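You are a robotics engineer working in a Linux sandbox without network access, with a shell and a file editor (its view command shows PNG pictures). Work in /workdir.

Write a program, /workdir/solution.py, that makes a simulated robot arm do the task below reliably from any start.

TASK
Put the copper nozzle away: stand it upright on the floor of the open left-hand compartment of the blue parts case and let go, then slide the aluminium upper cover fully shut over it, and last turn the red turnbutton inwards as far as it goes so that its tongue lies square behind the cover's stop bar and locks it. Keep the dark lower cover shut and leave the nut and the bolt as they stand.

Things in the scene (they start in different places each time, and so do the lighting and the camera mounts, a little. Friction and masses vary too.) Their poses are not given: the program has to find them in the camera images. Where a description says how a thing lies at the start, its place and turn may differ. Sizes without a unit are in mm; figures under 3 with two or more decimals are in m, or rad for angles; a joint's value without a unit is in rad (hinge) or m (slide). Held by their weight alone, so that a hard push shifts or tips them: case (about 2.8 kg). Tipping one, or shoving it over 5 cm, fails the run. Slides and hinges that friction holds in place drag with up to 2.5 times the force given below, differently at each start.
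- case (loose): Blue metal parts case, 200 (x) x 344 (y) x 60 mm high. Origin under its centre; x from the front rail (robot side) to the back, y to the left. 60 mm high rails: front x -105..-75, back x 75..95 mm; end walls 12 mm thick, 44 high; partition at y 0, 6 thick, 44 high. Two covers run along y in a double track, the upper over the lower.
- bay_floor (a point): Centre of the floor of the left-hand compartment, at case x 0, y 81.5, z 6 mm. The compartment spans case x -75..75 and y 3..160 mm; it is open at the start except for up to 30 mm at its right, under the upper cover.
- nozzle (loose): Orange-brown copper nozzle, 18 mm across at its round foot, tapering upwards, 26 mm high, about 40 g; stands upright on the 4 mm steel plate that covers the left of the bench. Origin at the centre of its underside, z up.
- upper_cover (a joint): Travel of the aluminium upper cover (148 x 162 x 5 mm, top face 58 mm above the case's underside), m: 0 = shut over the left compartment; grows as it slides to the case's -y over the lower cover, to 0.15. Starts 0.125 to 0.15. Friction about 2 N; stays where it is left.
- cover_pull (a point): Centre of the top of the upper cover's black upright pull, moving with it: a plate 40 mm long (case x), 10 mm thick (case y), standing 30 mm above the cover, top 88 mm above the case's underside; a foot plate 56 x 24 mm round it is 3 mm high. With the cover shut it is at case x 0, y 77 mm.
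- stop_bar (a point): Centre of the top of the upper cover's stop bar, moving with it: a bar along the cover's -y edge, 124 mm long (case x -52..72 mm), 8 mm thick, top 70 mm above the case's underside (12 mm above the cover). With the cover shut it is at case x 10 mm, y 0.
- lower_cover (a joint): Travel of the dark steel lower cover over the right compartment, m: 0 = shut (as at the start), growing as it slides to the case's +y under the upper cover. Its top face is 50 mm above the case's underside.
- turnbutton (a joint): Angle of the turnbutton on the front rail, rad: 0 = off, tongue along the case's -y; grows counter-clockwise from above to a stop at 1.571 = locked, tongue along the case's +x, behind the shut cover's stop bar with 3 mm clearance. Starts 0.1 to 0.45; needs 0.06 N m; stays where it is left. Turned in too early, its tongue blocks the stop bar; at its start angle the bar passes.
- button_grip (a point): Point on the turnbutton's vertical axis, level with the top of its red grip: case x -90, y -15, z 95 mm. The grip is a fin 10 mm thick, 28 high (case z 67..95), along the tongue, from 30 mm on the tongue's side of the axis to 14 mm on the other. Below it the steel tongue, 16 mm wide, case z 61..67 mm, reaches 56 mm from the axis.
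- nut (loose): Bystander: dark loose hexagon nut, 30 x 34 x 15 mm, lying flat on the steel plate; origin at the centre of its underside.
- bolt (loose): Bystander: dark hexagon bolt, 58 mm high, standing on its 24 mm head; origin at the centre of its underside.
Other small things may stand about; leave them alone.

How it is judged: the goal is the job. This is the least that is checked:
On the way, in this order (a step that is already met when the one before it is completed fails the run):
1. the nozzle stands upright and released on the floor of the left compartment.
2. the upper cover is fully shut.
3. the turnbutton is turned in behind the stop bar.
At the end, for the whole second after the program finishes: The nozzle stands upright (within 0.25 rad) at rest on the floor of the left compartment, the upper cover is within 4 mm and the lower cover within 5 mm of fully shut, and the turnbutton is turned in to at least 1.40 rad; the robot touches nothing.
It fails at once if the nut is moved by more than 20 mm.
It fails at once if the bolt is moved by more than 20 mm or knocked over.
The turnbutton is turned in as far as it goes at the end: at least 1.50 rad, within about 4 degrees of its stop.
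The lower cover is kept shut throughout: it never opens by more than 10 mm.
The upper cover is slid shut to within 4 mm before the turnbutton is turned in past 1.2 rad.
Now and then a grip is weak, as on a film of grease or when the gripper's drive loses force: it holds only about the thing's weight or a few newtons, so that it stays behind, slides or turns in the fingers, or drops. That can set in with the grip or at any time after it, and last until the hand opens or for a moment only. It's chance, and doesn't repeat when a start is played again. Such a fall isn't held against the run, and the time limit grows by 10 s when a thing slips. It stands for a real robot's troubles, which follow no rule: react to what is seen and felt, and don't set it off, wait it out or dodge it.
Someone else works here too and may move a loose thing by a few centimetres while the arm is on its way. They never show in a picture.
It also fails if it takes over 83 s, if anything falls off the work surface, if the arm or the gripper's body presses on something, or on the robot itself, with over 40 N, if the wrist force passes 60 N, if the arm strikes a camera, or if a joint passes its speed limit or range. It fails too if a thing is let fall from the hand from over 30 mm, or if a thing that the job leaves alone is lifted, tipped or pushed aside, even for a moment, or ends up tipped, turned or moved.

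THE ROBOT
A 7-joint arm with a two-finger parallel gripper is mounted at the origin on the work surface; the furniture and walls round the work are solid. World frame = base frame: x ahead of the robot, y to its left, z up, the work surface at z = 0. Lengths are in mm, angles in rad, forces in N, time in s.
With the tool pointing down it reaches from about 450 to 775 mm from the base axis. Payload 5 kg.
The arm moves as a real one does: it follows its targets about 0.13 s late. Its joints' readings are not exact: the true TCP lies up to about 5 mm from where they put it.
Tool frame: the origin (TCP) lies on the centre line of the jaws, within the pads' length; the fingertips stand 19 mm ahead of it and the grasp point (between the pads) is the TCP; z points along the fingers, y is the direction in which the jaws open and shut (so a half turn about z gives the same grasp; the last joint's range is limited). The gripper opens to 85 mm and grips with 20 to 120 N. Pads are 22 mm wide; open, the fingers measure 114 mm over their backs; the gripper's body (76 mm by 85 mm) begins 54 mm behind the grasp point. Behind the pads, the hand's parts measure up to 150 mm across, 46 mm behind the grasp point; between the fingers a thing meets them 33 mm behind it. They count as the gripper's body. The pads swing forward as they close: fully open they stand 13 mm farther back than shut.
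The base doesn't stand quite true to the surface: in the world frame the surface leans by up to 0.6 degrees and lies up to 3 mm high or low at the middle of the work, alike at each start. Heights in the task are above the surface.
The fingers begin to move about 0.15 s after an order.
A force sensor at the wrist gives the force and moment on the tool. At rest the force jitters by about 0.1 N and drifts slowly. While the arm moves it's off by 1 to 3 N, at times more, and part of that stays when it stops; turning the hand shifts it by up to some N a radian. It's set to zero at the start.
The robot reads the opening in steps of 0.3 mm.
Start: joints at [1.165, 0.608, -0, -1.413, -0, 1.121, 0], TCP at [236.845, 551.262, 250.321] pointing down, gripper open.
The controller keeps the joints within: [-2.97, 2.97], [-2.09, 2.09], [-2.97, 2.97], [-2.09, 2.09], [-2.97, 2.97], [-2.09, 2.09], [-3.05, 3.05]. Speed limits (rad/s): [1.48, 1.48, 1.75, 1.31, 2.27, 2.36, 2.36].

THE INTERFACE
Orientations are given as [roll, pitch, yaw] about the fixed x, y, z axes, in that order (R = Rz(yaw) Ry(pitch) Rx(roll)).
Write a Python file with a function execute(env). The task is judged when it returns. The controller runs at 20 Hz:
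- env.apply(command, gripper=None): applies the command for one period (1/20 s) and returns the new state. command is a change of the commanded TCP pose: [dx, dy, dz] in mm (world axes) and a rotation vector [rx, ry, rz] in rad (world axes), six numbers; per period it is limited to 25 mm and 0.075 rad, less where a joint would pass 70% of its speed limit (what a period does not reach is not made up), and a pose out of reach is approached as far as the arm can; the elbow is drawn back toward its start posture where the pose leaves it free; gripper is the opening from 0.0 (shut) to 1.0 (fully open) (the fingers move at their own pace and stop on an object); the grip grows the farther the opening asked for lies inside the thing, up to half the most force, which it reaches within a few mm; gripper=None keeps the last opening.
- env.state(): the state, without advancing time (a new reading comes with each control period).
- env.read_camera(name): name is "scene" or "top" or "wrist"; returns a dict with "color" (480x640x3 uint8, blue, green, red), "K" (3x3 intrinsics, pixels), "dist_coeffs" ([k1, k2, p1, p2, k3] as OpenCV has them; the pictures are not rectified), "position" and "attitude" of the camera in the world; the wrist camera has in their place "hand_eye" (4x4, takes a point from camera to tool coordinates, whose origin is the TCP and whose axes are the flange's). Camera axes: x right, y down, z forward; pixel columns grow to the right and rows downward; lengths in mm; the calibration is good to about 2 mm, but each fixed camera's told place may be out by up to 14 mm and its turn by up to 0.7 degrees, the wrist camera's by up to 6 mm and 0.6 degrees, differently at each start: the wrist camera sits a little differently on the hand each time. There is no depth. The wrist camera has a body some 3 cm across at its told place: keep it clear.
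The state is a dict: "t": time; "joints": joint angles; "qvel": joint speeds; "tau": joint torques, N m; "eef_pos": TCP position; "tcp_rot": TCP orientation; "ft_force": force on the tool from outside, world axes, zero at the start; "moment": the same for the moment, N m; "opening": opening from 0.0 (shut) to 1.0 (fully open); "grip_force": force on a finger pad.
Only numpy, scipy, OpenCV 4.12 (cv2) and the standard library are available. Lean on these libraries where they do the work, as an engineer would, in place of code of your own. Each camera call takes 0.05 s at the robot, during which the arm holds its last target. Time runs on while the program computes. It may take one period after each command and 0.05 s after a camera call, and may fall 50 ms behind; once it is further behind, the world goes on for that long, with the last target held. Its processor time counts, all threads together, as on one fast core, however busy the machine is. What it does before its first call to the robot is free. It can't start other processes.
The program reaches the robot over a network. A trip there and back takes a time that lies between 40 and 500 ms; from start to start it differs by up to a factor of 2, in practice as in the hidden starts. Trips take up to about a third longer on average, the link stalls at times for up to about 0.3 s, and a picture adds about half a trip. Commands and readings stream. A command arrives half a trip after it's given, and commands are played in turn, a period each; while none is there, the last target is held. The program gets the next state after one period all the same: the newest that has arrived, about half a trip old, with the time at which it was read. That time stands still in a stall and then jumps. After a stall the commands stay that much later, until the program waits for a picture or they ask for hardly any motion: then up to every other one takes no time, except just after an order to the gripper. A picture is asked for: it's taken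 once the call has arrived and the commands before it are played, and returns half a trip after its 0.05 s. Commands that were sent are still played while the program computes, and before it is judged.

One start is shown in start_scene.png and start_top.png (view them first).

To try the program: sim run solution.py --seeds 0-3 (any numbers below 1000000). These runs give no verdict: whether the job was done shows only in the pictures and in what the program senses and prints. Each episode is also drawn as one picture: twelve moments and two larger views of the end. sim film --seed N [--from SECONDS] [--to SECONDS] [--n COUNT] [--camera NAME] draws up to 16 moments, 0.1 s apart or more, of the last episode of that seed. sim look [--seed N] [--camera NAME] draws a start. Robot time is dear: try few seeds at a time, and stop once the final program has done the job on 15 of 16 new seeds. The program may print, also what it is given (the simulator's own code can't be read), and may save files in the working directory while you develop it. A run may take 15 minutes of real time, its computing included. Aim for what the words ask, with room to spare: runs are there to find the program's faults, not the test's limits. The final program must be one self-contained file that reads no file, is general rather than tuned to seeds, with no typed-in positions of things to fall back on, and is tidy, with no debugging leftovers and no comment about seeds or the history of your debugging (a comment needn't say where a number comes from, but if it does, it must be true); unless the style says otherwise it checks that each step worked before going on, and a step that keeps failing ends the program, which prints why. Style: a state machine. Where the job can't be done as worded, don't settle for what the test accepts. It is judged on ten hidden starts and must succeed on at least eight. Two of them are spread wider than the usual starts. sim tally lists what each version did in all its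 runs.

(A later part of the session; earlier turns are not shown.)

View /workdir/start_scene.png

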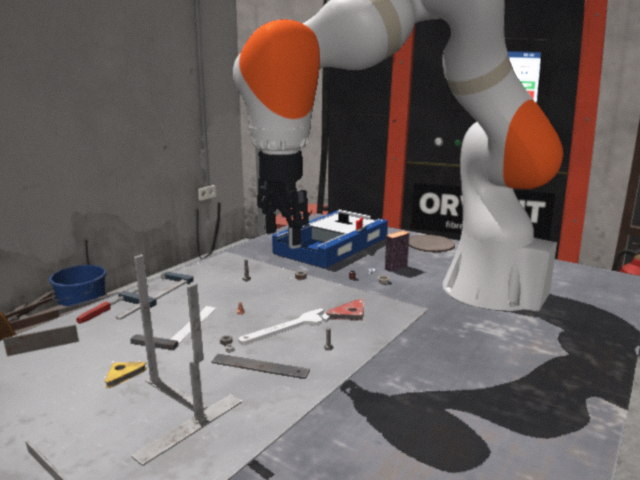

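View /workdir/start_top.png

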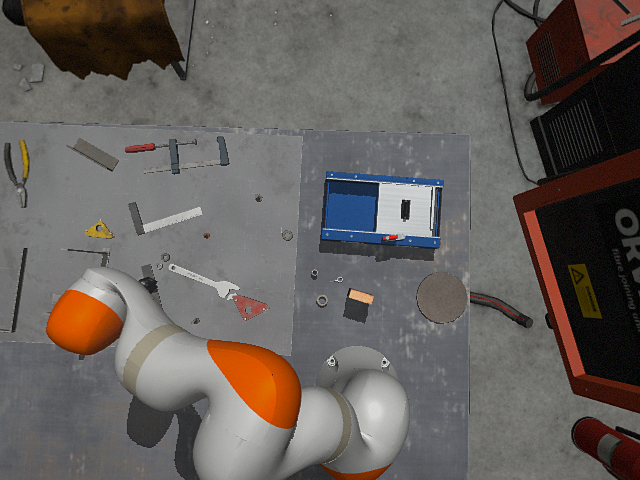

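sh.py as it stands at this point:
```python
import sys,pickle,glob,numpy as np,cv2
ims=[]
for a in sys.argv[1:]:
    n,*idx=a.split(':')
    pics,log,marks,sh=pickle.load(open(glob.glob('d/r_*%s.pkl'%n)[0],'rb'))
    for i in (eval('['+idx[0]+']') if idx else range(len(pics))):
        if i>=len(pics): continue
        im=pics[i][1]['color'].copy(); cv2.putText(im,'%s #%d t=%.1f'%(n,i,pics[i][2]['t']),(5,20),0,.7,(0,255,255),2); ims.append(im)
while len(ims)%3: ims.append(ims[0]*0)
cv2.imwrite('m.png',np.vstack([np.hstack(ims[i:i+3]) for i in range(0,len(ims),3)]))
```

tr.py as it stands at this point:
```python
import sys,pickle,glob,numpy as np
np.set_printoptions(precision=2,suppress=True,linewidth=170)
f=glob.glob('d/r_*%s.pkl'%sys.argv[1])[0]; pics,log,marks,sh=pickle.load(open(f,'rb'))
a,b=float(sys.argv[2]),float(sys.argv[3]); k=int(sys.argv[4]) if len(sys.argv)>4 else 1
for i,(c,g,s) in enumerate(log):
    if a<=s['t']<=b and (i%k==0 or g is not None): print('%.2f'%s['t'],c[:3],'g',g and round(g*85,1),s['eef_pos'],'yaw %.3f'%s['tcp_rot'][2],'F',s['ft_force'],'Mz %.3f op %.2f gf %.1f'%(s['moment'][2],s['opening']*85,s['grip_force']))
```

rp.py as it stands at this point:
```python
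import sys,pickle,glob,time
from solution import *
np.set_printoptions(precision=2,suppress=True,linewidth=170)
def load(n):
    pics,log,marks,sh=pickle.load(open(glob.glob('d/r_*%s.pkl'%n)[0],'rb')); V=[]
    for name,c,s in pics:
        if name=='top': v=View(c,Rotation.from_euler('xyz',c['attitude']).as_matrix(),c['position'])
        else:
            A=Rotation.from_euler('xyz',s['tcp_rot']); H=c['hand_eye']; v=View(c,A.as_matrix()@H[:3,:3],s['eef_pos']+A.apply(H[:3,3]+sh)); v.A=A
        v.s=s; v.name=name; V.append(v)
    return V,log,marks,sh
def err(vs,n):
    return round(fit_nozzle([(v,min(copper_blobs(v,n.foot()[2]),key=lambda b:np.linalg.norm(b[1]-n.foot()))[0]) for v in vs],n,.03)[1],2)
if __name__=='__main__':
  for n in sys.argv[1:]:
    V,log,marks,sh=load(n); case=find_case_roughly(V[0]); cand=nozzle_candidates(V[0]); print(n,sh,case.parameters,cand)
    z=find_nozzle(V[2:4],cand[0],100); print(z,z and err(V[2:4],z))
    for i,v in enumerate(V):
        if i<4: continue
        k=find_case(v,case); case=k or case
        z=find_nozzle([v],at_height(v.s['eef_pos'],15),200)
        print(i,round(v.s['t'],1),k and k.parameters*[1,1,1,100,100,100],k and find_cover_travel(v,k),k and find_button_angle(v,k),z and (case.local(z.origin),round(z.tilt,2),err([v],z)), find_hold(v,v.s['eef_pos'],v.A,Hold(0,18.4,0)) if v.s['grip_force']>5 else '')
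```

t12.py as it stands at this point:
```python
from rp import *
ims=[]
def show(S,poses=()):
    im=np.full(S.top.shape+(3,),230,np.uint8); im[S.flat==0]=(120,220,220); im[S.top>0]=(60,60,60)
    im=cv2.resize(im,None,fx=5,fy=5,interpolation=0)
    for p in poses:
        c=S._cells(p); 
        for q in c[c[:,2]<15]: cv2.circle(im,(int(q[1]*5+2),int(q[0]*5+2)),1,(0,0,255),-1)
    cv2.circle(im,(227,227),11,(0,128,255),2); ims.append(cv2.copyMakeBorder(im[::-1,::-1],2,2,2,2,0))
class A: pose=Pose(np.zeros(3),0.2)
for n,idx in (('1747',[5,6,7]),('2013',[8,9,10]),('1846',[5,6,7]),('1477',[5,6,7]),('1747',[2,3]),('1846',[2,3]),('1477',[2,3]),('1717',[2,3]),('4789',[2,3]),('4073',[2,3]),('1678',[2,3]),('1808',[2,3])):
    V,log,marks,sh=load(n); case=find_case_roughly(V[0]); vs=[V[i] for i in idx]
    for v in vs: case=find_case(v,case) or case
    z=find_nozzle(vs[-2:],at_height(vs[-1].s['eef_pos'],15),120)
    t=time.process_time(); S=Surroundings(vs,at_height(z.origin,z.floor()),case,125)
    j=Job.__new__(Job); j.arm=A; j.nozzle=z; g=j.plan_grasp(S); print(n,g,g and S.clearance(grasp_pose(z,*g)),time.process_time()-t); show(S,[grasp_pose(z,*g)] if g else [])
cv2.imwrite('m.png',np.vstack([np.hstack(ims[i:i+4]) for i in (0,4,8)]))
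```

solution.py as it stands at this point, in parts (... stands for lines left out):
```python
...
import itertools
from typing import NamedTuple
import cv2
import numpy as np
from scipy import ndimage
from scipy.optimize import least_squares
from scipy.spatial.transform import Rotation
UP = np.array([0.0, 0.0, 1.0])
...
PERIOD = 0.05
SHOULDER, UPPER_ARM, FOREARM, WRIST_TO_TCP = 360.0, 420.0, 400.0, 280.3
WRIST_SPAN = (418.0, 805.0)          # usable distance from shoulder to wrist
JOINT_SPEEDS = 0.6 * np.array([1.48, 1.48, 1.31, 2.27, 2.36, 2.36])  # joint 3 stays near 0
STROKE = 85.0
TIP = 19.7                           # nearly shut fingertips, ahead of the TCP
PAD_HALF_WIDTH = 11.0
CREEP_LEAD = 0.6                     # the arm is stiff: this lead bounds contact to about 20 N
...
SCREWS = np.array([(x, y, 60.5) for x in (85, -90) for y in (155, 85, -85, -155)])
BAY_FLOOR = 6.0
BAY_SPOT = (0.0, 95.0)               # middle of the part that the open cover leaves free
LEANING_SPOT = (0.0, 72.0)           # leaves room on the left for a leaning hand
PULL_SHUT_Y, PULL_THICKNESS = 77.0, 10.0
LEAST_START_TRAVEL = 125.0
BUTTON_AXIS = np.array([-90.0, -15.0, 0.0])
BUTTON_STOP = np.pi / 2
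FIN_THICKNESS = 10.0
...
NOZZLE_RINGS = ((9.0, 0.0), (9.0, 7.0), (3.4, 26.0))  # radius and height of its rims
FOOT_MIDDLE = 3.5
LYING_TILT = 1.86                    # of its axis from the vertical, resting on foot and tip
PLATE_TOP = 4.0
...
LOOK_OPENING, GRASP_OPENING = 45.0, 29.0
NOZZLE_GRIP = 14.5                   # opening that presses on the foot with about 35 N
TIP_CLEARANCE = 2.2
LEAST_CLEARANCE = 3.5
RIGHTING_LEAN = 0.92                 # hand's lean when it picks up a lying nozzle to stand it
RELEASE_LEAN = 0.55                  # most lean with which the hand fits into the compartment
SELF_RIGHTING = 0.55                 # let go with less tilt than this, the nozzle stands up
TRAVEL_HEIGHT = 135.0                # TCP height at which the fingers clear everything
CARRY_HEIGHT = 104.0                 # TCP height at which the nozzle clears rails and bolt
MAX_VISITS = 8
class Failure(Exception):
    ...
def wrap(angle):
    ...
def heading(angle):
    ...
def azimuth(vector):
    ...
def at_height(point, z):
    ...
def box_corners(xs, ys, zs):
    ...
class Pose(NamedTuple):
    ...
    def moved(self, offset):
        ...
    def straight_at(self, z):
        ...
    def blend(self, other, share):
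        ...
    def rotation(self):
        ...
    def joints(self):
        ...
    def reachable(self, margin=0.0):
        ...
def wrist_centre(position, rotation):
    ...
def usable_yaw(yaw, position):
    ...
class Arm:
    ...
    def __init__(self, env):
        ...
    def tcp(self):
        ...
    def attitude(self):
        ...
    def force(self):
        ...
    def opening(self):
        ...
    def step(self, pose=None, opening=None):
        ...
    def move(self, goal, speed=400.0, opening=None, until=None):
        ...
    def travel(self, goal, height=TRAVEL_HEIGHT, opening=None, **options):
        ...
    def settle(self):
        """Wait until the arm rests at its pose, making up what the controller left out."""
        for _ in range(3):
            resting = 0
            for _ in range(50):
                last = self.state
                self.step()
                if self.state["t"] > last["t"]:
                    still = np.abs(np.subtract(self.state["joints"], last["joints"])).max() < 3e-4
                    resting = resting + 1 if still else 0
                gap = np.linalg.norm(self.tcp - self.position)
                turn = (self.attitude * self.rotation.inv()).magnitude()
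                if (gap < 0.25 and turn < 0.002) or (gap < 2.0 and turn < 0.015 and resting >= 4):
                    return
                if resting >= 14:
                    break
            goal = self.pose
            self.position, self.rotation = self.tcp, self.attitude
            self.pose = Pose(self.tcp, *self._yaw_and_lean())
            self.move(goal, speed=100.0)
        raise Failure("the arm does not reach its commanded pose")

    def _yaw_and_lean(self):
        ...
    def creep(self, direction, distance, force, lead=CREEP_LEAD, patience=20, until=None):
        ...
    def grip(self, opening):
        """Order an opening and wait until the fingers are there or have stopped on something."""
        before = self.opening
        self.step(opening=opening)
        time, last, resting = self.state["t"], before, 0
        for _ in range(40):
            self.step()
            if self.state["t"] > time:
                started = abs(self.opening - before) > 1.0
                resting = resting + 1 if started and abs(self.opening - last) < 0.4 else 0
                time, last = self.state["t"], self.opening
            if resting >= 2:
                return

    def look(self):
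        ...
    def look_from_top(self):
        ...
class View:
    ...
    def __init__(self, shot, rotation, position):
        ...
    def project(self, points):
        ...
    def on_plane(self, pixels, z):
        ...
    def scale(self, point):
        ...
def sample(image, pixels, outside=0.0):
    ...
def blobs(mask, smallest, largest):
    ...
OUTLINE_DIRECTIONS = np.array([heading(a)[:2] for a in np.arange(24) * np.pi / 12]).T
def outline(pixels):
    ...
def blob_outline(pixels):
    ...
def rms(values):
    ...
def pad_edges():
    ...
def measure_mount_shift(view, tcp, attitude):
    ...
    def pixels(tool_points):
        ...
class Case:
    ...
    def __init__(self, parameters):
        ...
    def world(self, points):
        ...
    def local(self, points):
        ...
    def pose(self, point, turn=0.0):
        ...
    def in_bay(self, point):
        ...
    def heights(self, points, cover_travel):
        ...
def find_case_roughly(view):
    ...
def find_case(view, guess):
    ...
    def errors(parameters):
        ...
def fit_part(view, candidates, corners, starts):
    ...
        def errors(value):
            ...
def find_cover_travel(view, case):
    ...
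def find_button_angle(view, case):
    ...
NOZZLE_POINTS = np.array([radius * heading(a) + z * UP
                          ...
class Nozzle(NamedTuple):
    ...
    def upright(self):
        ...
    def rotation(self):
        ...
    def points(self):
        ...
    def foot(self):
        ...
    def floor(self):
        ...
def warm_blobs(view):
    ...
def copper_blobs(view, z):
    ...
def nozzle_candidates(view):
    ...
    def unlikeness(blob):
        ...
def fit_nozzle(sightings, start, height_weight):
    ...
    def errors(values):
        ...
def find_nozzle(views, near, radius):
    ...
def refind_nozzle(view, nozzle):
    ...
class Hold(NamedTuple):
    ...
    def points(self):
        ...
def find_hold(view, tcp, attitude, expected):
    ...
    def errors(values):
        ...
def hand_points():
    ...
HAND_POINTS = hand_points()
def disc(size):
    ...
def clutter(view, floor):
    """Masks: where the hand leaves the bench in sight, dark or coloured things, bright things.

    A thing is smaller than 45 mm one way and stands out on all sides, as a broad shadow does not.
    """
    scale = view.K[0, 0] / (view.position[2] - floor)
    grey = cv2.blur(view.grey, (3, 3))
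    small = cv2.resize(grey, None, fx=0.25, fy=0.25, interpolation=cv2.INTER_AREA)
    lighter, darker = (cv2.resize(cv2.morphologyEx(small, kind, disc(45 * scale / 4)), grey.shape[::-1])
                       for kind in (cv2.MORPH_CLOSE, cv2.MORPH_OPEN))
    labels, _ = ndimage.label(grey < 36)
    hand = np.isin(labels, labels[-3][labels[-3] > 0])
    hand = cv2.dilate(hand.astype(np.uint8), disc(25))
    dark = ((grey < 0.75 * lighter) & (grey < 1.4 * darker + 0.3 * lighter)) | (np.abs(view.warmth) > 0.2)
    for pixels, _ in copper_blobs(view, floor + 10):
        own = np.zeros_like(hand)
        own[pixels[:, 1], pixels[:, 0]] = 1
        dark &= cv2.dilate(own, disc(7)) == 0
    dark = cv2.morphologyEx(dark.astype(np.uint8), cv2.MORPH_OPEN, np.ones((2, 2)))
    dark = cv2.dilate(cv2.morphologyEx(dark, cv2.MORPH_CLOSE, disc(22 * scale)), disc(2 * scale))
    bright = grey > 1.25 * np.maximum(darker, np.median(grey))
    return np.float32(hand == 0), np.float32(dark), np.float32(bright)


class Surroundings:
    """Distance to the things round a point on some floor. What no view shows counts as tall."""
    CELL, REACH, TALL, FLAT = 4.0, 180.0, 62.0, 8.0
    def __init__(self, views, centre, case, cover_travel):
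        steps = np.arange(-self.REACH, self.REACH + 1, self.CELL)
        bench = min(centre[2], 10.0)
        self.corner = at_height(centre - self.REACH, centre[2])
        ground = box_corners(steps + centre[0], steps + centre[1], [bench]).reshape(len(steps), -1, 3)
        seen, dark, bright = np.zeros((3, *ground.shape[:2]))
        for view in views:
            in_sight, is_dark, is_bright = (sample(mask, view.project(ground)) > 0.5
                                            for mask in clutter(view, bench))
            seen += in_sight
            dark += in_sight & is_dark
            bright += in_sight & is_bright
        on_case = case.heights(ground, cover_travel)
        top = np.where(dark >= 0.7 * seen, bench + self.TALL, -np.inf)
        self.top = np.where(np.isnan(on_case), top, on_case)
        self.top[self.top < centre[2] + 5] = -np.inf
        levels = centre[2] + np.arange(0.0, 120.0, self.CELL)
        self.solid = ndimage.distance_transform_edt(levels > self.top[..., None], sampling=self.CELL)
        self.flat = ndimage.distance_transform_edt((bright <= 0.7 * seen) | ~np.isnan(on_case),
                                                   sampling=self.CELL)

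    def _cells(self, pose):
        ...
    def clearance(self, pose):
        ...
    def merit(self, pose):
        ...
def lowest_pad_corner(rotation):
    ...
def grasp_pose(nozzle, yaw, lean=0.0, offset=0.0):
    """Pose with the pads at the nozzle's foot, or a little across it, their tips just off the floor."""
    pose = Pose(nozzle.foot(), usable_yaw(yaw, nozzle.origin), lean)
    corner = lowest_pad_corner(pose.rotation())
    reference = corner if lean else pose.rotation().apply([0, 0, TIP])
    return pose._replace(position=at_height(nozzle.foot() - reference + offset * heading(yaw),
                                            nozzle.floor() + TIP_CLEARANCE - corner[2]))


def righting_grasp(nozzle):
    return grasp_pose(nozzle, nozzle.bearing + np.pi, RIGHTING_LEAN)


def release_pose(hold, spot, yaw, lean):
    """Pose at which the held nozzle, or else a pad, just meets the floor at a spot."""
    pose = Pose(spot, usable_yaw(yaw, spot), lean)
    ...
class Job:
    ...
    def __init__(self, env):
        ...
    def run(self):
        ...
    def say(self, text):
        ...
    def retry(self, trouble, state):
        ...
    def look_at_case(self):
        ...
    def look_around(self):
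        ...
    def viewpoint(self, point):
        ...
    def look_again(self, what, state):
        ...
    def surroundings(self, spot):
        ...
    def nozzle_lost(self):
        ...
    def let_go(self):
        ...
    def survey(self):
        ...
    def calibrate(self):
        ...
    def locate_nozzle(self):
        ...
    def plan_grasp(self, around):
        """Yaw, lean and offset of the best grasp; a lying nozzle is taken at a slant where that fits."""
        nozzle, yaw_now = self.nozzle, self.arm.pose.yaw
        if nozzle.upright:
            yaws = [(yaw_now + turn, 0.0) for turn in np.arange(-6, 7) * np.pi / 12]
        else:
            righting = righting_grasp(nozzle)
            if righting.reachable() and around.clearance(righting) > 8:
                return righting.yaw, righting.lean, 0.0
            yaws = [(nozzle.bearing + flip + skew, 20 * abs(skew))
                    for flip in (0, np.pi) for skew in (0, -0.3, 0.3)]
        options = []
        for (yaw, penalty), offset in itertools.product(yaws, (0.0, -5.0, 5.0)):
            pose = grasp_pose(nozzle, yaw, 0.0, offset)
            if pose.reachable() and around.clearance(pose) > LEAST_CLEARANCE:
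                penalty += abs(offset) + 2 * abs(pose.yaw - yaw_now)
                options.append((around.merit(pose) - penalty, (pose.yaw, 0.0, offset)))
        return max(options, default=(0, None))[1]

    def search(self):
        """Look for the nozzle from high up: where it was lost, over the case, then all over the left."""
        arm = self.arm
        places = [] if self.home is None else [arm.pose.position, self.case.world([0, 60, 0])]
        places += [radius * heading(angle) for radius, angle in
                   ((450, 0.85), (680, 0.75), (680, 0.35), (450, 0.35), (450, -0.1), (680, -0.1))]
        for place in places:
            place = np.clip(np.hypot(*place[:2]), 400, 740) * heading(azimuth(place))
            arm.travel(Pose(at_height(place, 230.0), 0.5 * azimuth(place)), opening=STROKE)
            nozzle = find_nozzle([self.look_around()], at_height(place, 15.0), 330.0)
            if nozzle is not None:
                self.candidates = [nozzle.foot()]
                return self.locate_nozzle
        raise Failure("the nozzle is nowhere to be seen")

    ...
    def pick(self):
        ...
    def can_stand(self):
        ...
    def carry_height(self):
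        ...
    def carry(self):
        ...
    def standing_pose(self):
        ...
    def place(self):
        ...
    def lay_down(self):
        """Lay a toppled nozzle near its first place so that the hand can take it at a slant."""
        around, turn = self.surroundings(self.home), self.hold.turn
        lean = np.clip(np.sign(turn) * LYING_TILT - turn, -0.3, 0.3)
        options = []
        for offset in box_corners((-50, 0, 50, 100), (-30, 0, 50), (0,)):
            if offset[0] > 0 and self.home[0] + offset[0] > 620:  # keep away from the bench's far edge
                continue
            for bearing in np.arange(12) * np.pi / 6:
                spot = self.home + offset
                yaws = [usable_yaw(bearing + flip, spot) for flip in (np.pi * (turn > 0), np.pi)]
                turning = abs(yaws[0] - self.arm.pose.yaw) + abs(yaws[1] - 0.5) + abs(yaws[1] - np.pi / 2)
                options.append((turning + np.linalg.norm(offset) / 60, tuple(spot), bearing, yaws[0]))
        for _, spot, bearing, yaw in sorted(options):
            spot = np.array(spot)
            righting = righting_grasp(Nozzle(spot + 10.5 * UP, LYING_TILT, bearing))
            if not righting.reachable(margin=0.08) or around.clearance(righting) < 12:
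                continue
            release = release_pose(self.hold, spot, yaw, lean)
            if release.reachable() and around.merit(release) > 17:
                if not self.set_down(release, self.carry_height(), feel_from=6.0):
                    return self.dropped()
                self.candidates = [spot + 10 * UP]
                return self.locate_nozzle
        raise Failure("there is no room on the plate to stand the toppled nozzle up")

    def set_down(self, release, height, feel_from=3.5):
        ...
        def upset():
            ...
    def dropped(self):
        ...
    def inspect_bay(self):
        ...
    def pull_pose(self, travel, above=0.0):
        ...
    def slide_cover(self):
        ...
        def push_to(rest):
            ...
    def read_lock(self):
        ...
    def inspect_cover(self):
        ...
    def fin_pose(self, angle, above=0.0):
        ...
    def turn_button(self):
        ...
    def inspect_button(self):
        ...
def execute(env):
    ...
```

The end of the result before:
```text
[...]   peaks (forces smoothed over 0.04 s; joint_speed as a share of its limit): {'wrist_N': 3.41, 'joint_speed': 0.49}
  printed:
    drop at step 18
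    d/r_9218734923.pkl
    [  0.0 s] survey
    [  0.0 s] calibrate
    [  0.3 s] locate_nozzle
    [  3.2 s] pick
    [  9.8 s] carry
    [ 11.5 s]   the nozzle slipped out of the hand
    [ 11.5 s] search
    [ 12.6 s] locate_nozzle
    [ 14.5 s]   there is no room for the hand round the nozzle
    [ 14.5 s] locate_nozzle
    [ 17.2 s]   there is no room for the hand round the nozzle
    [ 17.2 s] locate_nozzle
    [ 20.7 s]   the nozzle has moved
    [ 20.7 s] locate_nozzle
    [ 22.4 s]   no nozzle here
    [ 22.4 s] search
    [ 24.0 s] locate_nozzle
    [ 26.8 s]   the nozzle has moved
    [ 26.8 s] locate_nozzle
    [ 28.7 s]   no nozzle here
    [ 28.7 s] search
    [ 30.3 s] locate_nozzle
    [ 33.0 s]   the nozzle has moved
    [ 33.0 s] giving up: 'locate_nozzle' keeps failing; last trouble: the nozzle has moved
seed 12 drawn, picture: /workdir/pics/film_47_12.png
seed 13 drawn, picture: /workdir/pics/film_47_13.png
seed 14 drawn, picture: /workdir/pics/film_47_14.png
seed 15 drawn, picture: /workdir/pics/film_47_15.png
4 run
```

```bash
cd /workdir; python3 sh.py 4991:5,6,7 4923:6,7,9 5595:7,10,11; python3 tr.py 5595 67 79 10 | cut -c1-130; python3 - <<'E'
from rp import *
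V,log,marks,sh=load('5595'); print([(i,round(v.s['t'],1)) for i,v in enumerate(V)])
for i in (9,12):
    z=find_nozzle(V[i:i+2],at_height(V[i].s['eef_pos'],15),150); r=righting_grasp(z); print(z,r,r.joints(),r.reachable())
    S=Surroundings(V[2:4]+V[9:i+2],at_height(z.origin,z.floor()),find_case_roughly(V[0]),125); print(S.clearance(r))
for t in (24,42): 
    s=min((l[2] for l in log),key=lambda s:abs(s['t']-t)); print(s['eef_pos'],s['tcp_rot'])
print([ (round(l[2]['t'],1),l[2]['joints'][2].round(2)) for l in log[::100]])
E
```

View /workdir/m.png

```text
67.03 [-0.25 -1.71 -0.99] g 45.0 [631.64 -87.51 193.85] yaw -0.202 F [-0.76  0.34  0.2 ] Mz 0.031 op 85.14 gf 0.0
67.52 [0. 0. 0.] g None [ 621.05 -160.38  151.48] yaw -0.203 F [-0.37 -2.42 -1.28] Mz 0.038 op 44.93 gf 0.0
67.99 [ 0.01 -0.01 -0.39] g 29.0 [ 619.14 -172.81  144.12] yaw -0.202 F [-0.15  0.7  -0.23] Mz 0.016 op 44.93 gf 0.0
68.14 [ 0.05 -0.04 -2.7 ] g None [ 619.2  -172.83  143.39] yaw -0.202 F [-0.55  0.46  0.37] Mz 0.026 op 44.34 gf 0.0
68.64 [ 0.03 -0.03 -1.93] g None [ 619.76 -173.31  105.91] yaw -0.202 F [-0.65 -0.01 -0.82] Mz 0.020 op 28.97 gf 0.0
69.03 [0. 0. 0.] g 9.7 [ 619.96 -173.46   94.82] yaw -0.202 F [-0.24  0.14 -0.02] Mz 0.022 op 28.97 gf 0.0
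69.13 [0. 0. 0.] g None [ 619.97 -173.46   94.77] yaw -0.202 F [-0.61  0.23 -0.11] Mz 0.017 op 28.97 gf 0.0
69.63 [ 0.    0.   -0.06] g None [ 620.02 -173.29   94.78] yaw -0.202 F [-0.11  2.12  0.61] Mz 0.079 op 9.76 gf 5.7
70.13 [ 0.79  3.86 -0.05] g None [ 620.16 -173.31   94.35] yaw -0.202 F [-3.33  2.36 13.25] Mz 0.101 op 9.76 gf 7.3
70.60 [0. 0. 0.] g None [ 623.57 -156.85   94.06] yaw -0.202 F [-5.61 -3.02 15.75] Mz 0.095 op 9.76 gf 7.9
71.13 [0. 0. 0.] g None [ 623.69 -156.28   94.07] yaw -0.202 F [-5.27 -3.44 16.01] Mz 0.083 op 9.76 gf 7.9
71.64 [0. 0. 0.] g None [ 623.69 -156.27   94.07] yaw -0.202 F [-5.25 -3.25 16.41] Mz 0.095 op 9.76 gf 8.0
72.14 [0. 0. 0.] g None [ 623.7  -156.28   94.06] yaw -0.202 F [-5.05 -3.24 15.86] Mz 0.082 op 9.76 gf 7.9
72.64 [0. 0. 0.] g None [ 623.71 -156.28   94.07] yaw -0.202 F [-5.11 -3.49 15.91] Mz 0.090 op 9.76 gf 7.9
73.14 [0. 0. 0.] g None [ 623.72 -156.26   94.04] yaw -0.202 F [-4.49 -3.59 15.49] Mz 0.093 op 9.76 gf 7.9
73.64 [0. 0. 0.] g None [ 623.84 -155.85   93.62] yaw -0.202 F [-2.83 -3.95 16.59] Mz 0.083 op 9.76 gf 8.0
74.14 [0. 0. 0.] g None [ 623.84 -155.85   93.62] yaw -0.202 F [-2.64 -4.04 16.35] Mz 0.094 op 9.76 gf 8.0
74.64 [0. 0. 0.] g None [ 623.84 -155.85   93.62] yaw -0.202 F [-2.71 -3.83 16.47] Mz 0.099 op 9.76 gf 8.0
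75.30 [ 0.17  0.84 -0.01] g None [ 623.83 -155.86   93.61] yaw -0.202 F [-2.37 -4.   15.92] Mz 0.088 op 9.76 gf 7.9
75.80 [ 0.91  4.46 -0.06] g None [ 628.21 -134.35   93.25] yaw -0.202 F [-3.17 -4.   15.82] Mz 0.116 op 9.76 gf 8.1
76.22 [ 0.91  4.46 -0.06] g None [635.71 -97.23  92.69] yaw -0.202 F [-4.75 -4.25 16.4 ] Mz 0.098 op 9.76 gf 8.2
76.80 [ 0.51  2.51 -0.04] g None [642.39 -64.5   92.23] yaw -0.202 F [-4.97 -4.17 17.05] Mz 0.101 op 9.76 gf 8.4
77.30 [0. 0. 0.] g None [648.99 -32.08  91.81] yaw -0.202 F [-5.57 -2.33 17.48] Mz 0.096 op 9.76 gf 8.5
77.80 [0.04 0.18 0.  ] g None [649.43 -29.84  91.8 ] yaw -0.202 F [-5.26 -3.23 18.34] Mz 0.093 op 9.76 gf 8.7
78.29 [0.04 0.18 0.  ] g None [649.85 -27.74  91.8 ] yaw -0.202 F [-5.38 -3.15 17.87] Mz 0.090 op 9.76 gf 8.6
78.49 [0. 0. 0.] g 29.0 [649.95 -27.33  91.8 ] yaw -0.202 F [-6.74 -9.61 18.36] Mz 0.103 op 9.76 gf 9.1
78.80 [0. 0. 0.] g None [649.8  -26.86  91.22] yaw -0.202 F [-0.74  0.18  0.02] Mz 0.026 op 28.38 gf 0.0
[(0, 0.1), (1, 0.3), (2, 1.7), (3, 2.7), (4, 4.1), (5, 11.4), (6, 12.4), (7, 13.4), (8, 14.9), (9, 28.1), (10, 29.0), (11, 31.2), (12, 45.8), (13, 46.7), (14, 50.5), (15, 59.0), (16, 67.0), (17, 67.9), (18, 75.2), (19, 80.5)]
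Nozzle(origin=array([450.5 , 316.95,  16.5 ]), tilt=np.float64(1.9323923793279298), bearing=np.float64(4.437136888417703)) Pose(position=array([447.16, 305.13,  27.01]), yaw=np.float64(1.2955442348279098), lean=0.92) [ 0.23  0.98  2.04  1.99  0.87 -3.  ] False
43.483907426895684
Nozzle(origin=array([449.  , 349.63,  16.67]), tilt=np.float64(1.9175278811215242), bearing=np.float64(4.6820861694410665)) Pose(position=array([448.63, 337.34,  27.52]), yaw=np.float64(1.540493515851273), lean=0.92) [ 0.25  1.01  1.88  1.65  0.87 -2.82] True
34.13125248096854
[449.33 319.53  29.38] [ 3.14 -0.3  -1.57]
[449.33 346.46  28.65] [-3.14  0.03  1.57]
[(0.1, np.float64(-0.0)), (5.8, np.float64(-0.02)), (10.8, np.float64(-0.07)), (16.5, np.float64(-0.05)), (21.6, np.float64(-0.3)), (26.6, np.float64(0.09)), (32.1, np.float64(0.18)), (37.2, np.float64(0.04)), (42.2, np.float64(-0.0)), (47.6, np.float64(-0.05)), (52.8, np.float64(0.9)), (57.8, np.float64(-0.04)), (62.9, np.float64(-0.27)), (68.1, np.float64(-0.16)), (73.1, np.float64(-0.02)), (78.3, np.float64(-0.0))]
```

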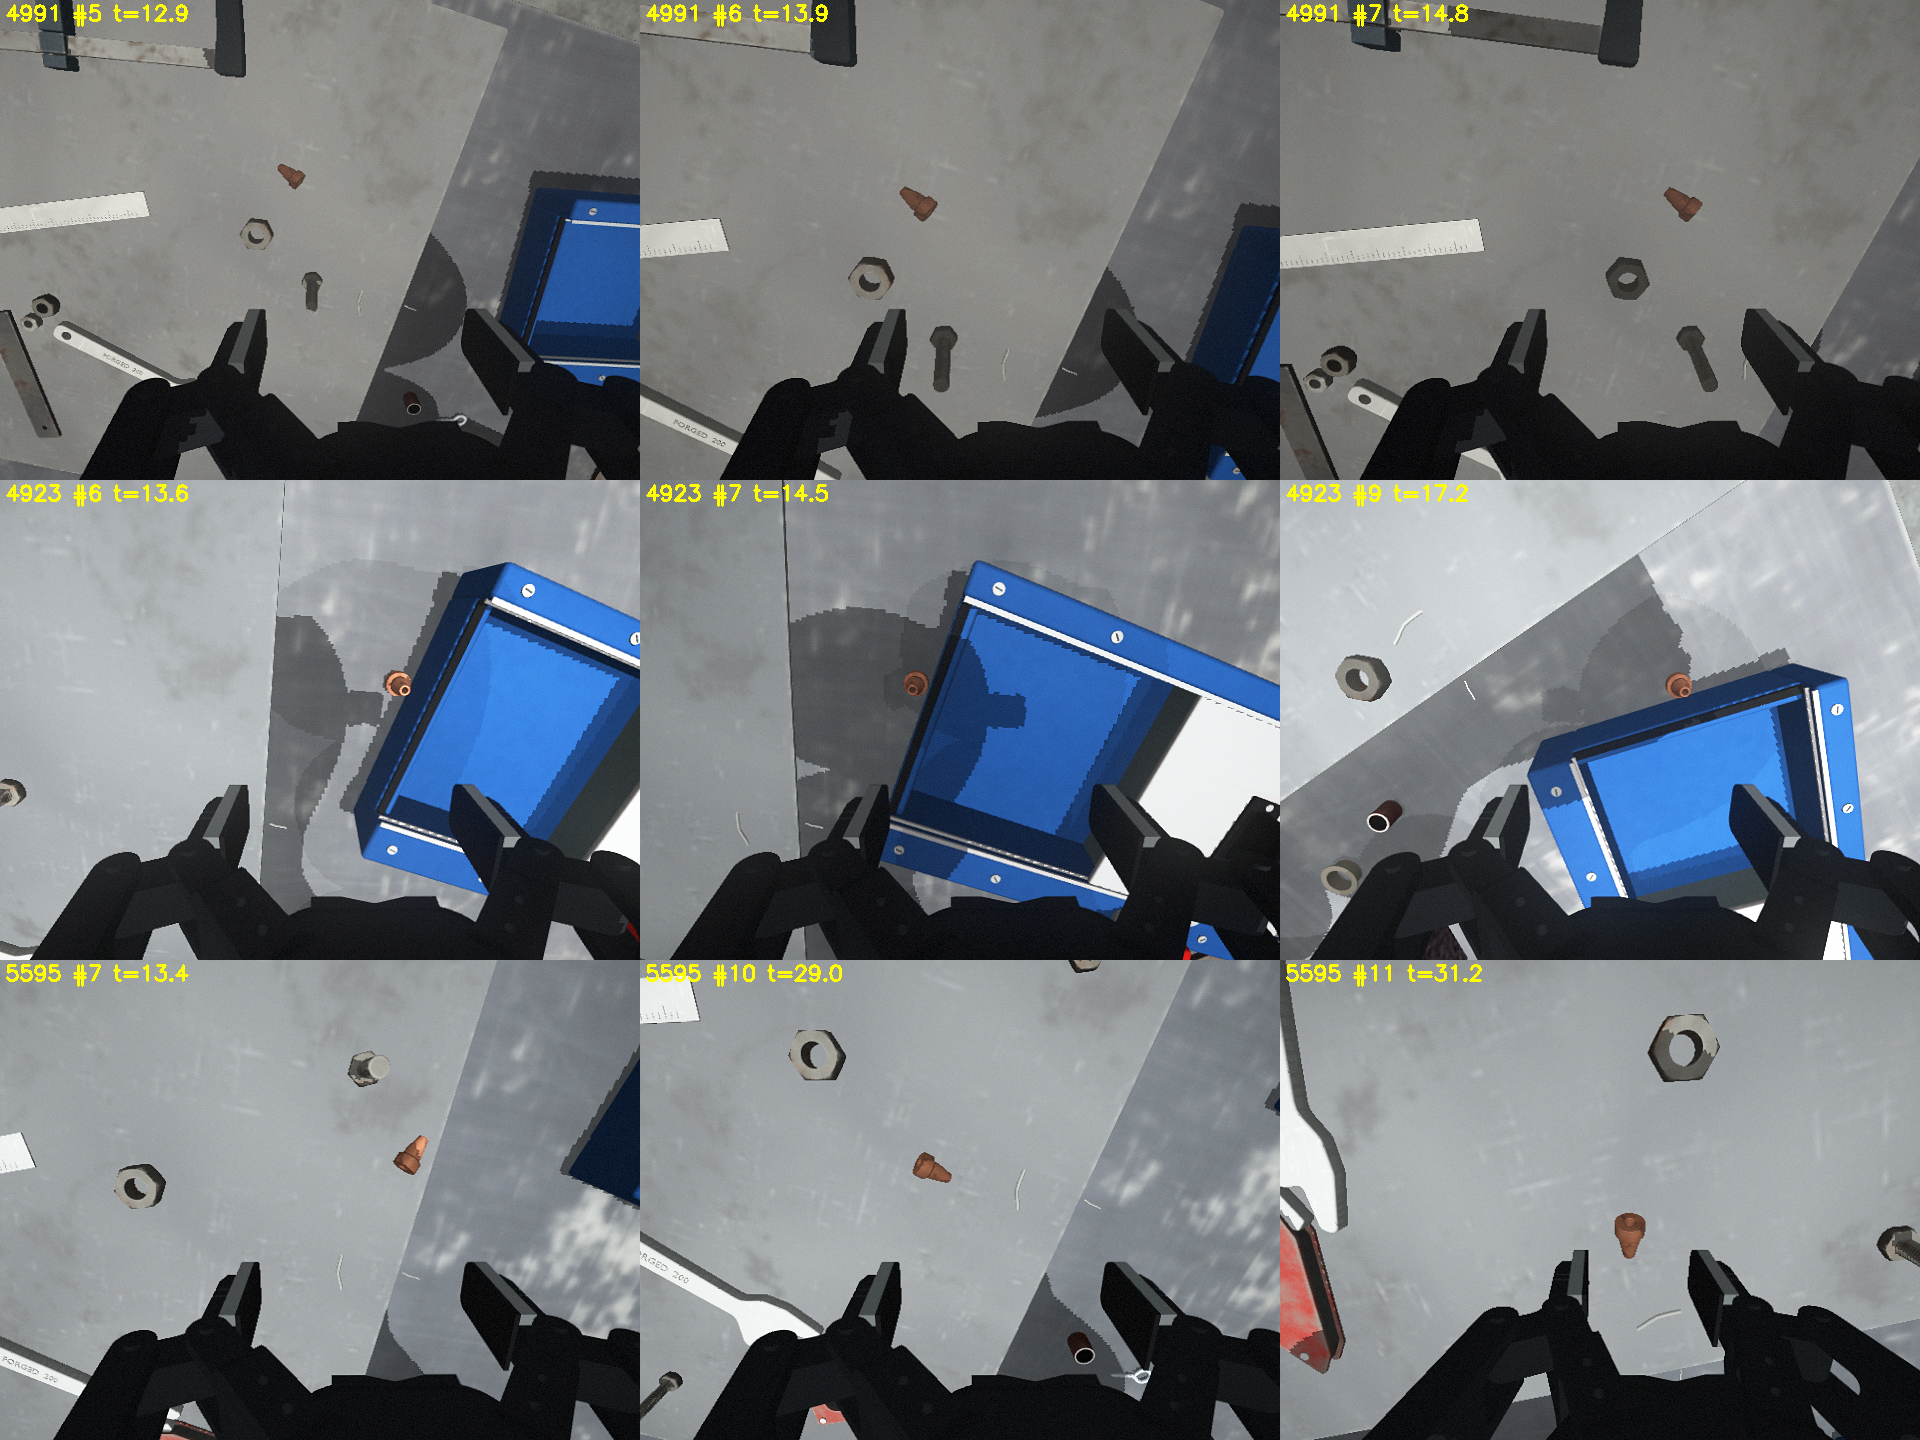

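```bash
cd /workdir; python3 - <<'E'
s=open('solution.py').read()
def rep(a,b):
    global s
    assert a in s, a
    s=s.replace(a,b)
def span(a,b,new):
    global s
    i=s.index(a); j=s.index(b,i); s=s[:i]+new+s[j:]
rep('''                last = self.state
                self.step()
                if self.state["t"] > last["t"]:
                    still = np.abs(np.subtract(self.state["joints"], last["joints"])).max() < 3e-4
''','''                time, tcp, attitude = self.state["t"], self.tcp, self.attitude
                self.step()
                if self.state["t"] > time:
                    still = (np.linalg.norm(self.tcp - tcp) < 0.06
                             and (self.attitude * attitude.inv()).magnitude() < 5e-4)
''')
rep("CELL, REACH, TALL, FLAT = 4.0, 180.0, 62.0, 8.0","CELL, REACH, TALL, LOW, FLAT = 4.0, 180.0, 62.0, 32.0, 8.0")
span("        for view in views:\n            in_sight","        self.top = np.where(np.isnan(on_case)",'''        masks = [clutter(view, bench) for view in views]
        for view, view_masks in zip(views, masks):
            in_sight, is_dark, is_bright = (sample(mask, view.project(ground)) > 0.5 for mask in view_masks)
            seen += in_sight
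            dark += in_sight & is_dark
            bright += in_sight & is_bright
        on_case = case.heights(ground, cover_travel)
        things, count = ndimage.label(dark >= 0.7 * seen)
        top = np.where(things > 0, bench + self.TALL, -np.inf)
        for label in range(1, count + 1):  # a small thing is low if some view sees past above it
            cells = things == label
            column = ground[cells].mean(axis=0) + box_corners((-3, 3), (-3, 3), (36, 42, 48))
            if cells.sum() * self.CELL ** 2 < 1500 and any(
                    sample(in_sight * (1 - is_dark), view.project(column)).min() > 0.5
                    for view, (in_sight, is_dark, _) in zip(views, masks)):
                top[cells] = bench + self.LOW
''')
span('        """Yaw, lean and offset of the best grasp',"    def search(self",'''        """Yaw, lean and offset of the best grasp; a lying nozzle is taken at a slant where that fits."""
        nozzle, yaw_now = self.nozzle, self.arm.pose.yaw
        if nozzle.upright:
            yaws = [(yaw_now + turn, 0.0) for turn in np.arange(-6, 7) * np.pi / 12]
        else:
            for skew in (0.0, 0.15, -0.15, 0.3, -0.3):
                righting = righting_grasp(nozzle, skew)
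                if righting.reachable() and around.clearance(righting) > 8:
                    return righting.yaw, righting.lean, 0.0
            yaws = [(nozzle.bearing + flip + skew, 20 * abs(skew))
                    for flip in (0, np.pi) for skew in (0, -0.3, 0.3)]
        for leans in ((0.0,), (-0.22, 0.22)):  # leaning only where a wall calls for it
            options = []
            for (yaw, penalty), lean, offset in itertools.product(yaws, leans, (0.0, -5.0, 5.0)):
                pose = grasp_pose(nozzle, yaw, lean, offset)
                if around.clearance(pose) > LEAST_CLEARANCE and pose.reachable():
                    penalty += abs(offset) + 2 * abs(pose.yaw - yaw_now)
                    options.append((around.merit(pose) - penalty, (pose.yaw, lean, offset)))
            if options:
                return max(options)[1]
        return None

''')
rep("""def righting_grasp(nozzle):
    return grasp_pose(nozzle, nozzle.bearing + np.pi, RIGHTING_LEAN)""",'''def righting_grasp(nozzle, skew=0.0):
    """Grasp of a lying nozzle with the hand leaning towards its tip."""
    return grasp_pose(nozzle, nozzle.bearing + np.pi + skew, RIGHTING_LEAN)''')
rep("reference = corner if lean else","reference = corner if lean > RELEASE_LEAN else")
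rep("if not righting.reachable(margin=0.08) or","if not righting.reachable(margin=0.1) or")
open('solution.py','w').write(s)
t=open('t12.py').read()
a=t.index("for n,idx in"); b=t.index("\n",a)
t=t[:a]+"for n,idx in (('4991',[2,3,5,6,7]),('4923',[2,3,5,6,7]),('5737',[5,6,7]),('0174',[6,7,8]),('5595',[5,6,7]),('5595',[2,3,9,10]),('8006',[2,3]),('8004',[2,3]),('6461',[2,3]),('2920',[2,3]),('0984',[2,3]),('8651',[2,3])):"+t[b:]
t=t.replace("im[S.top>0]=(60,60,60)","im[S.top>0]=(200,120,60); im[S.top>45]=(60,60,60)")
open('t12.py','w').write(t)
E
python3 t12.py; cp m.png m0.png; python3 sh.py 8006:3 8004:3 6461:3 2920:3 0984:3 8651:3
```

View /workdir/m0.png

View /workdir/m.png

```text
4991 (np.float64(1.1874071288607966), 0.0, 0.0) 11.024456206580812 0.5650612279999998
4923 None None 0.43395385700000055
5737 None None 0.33036717299999996
0174 None None 0.43777949399999994
5595 (np.float64(-0.17811061961179292), 0.0, 0.0) 16.44567978353226 0.3608158779999986
5595 (np.float64(1.4455442348279102), 0.92, 0.0) 40.636972083454566 0.3800145669999999
8006 (np.float64(0.46179938779914936), 0.0, 0.0) 24.799201116130675 0.37333701300000044
8004 (np.float64(0.19999999999999996), 0.0, 0.0) 43.916583022704565 0.3769731749999998
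6461 (np.float64(1.7707963267948967), 0.0, 0.0) 13.732994344650846 0.16045922800000056
2920 (np.float64(-0.3235987755982991), 0.0, 0.0) 15.755962291978484 0.2744612919999998
0984 (np.float64(0.19999999999999984), 0.0, 0.0) 27.1371304489316 0.39514523299999915
8651 (np.float64(0.7235987755982991), 0.0, 0.0) 21.809079594119808 0.3973104410000001
```

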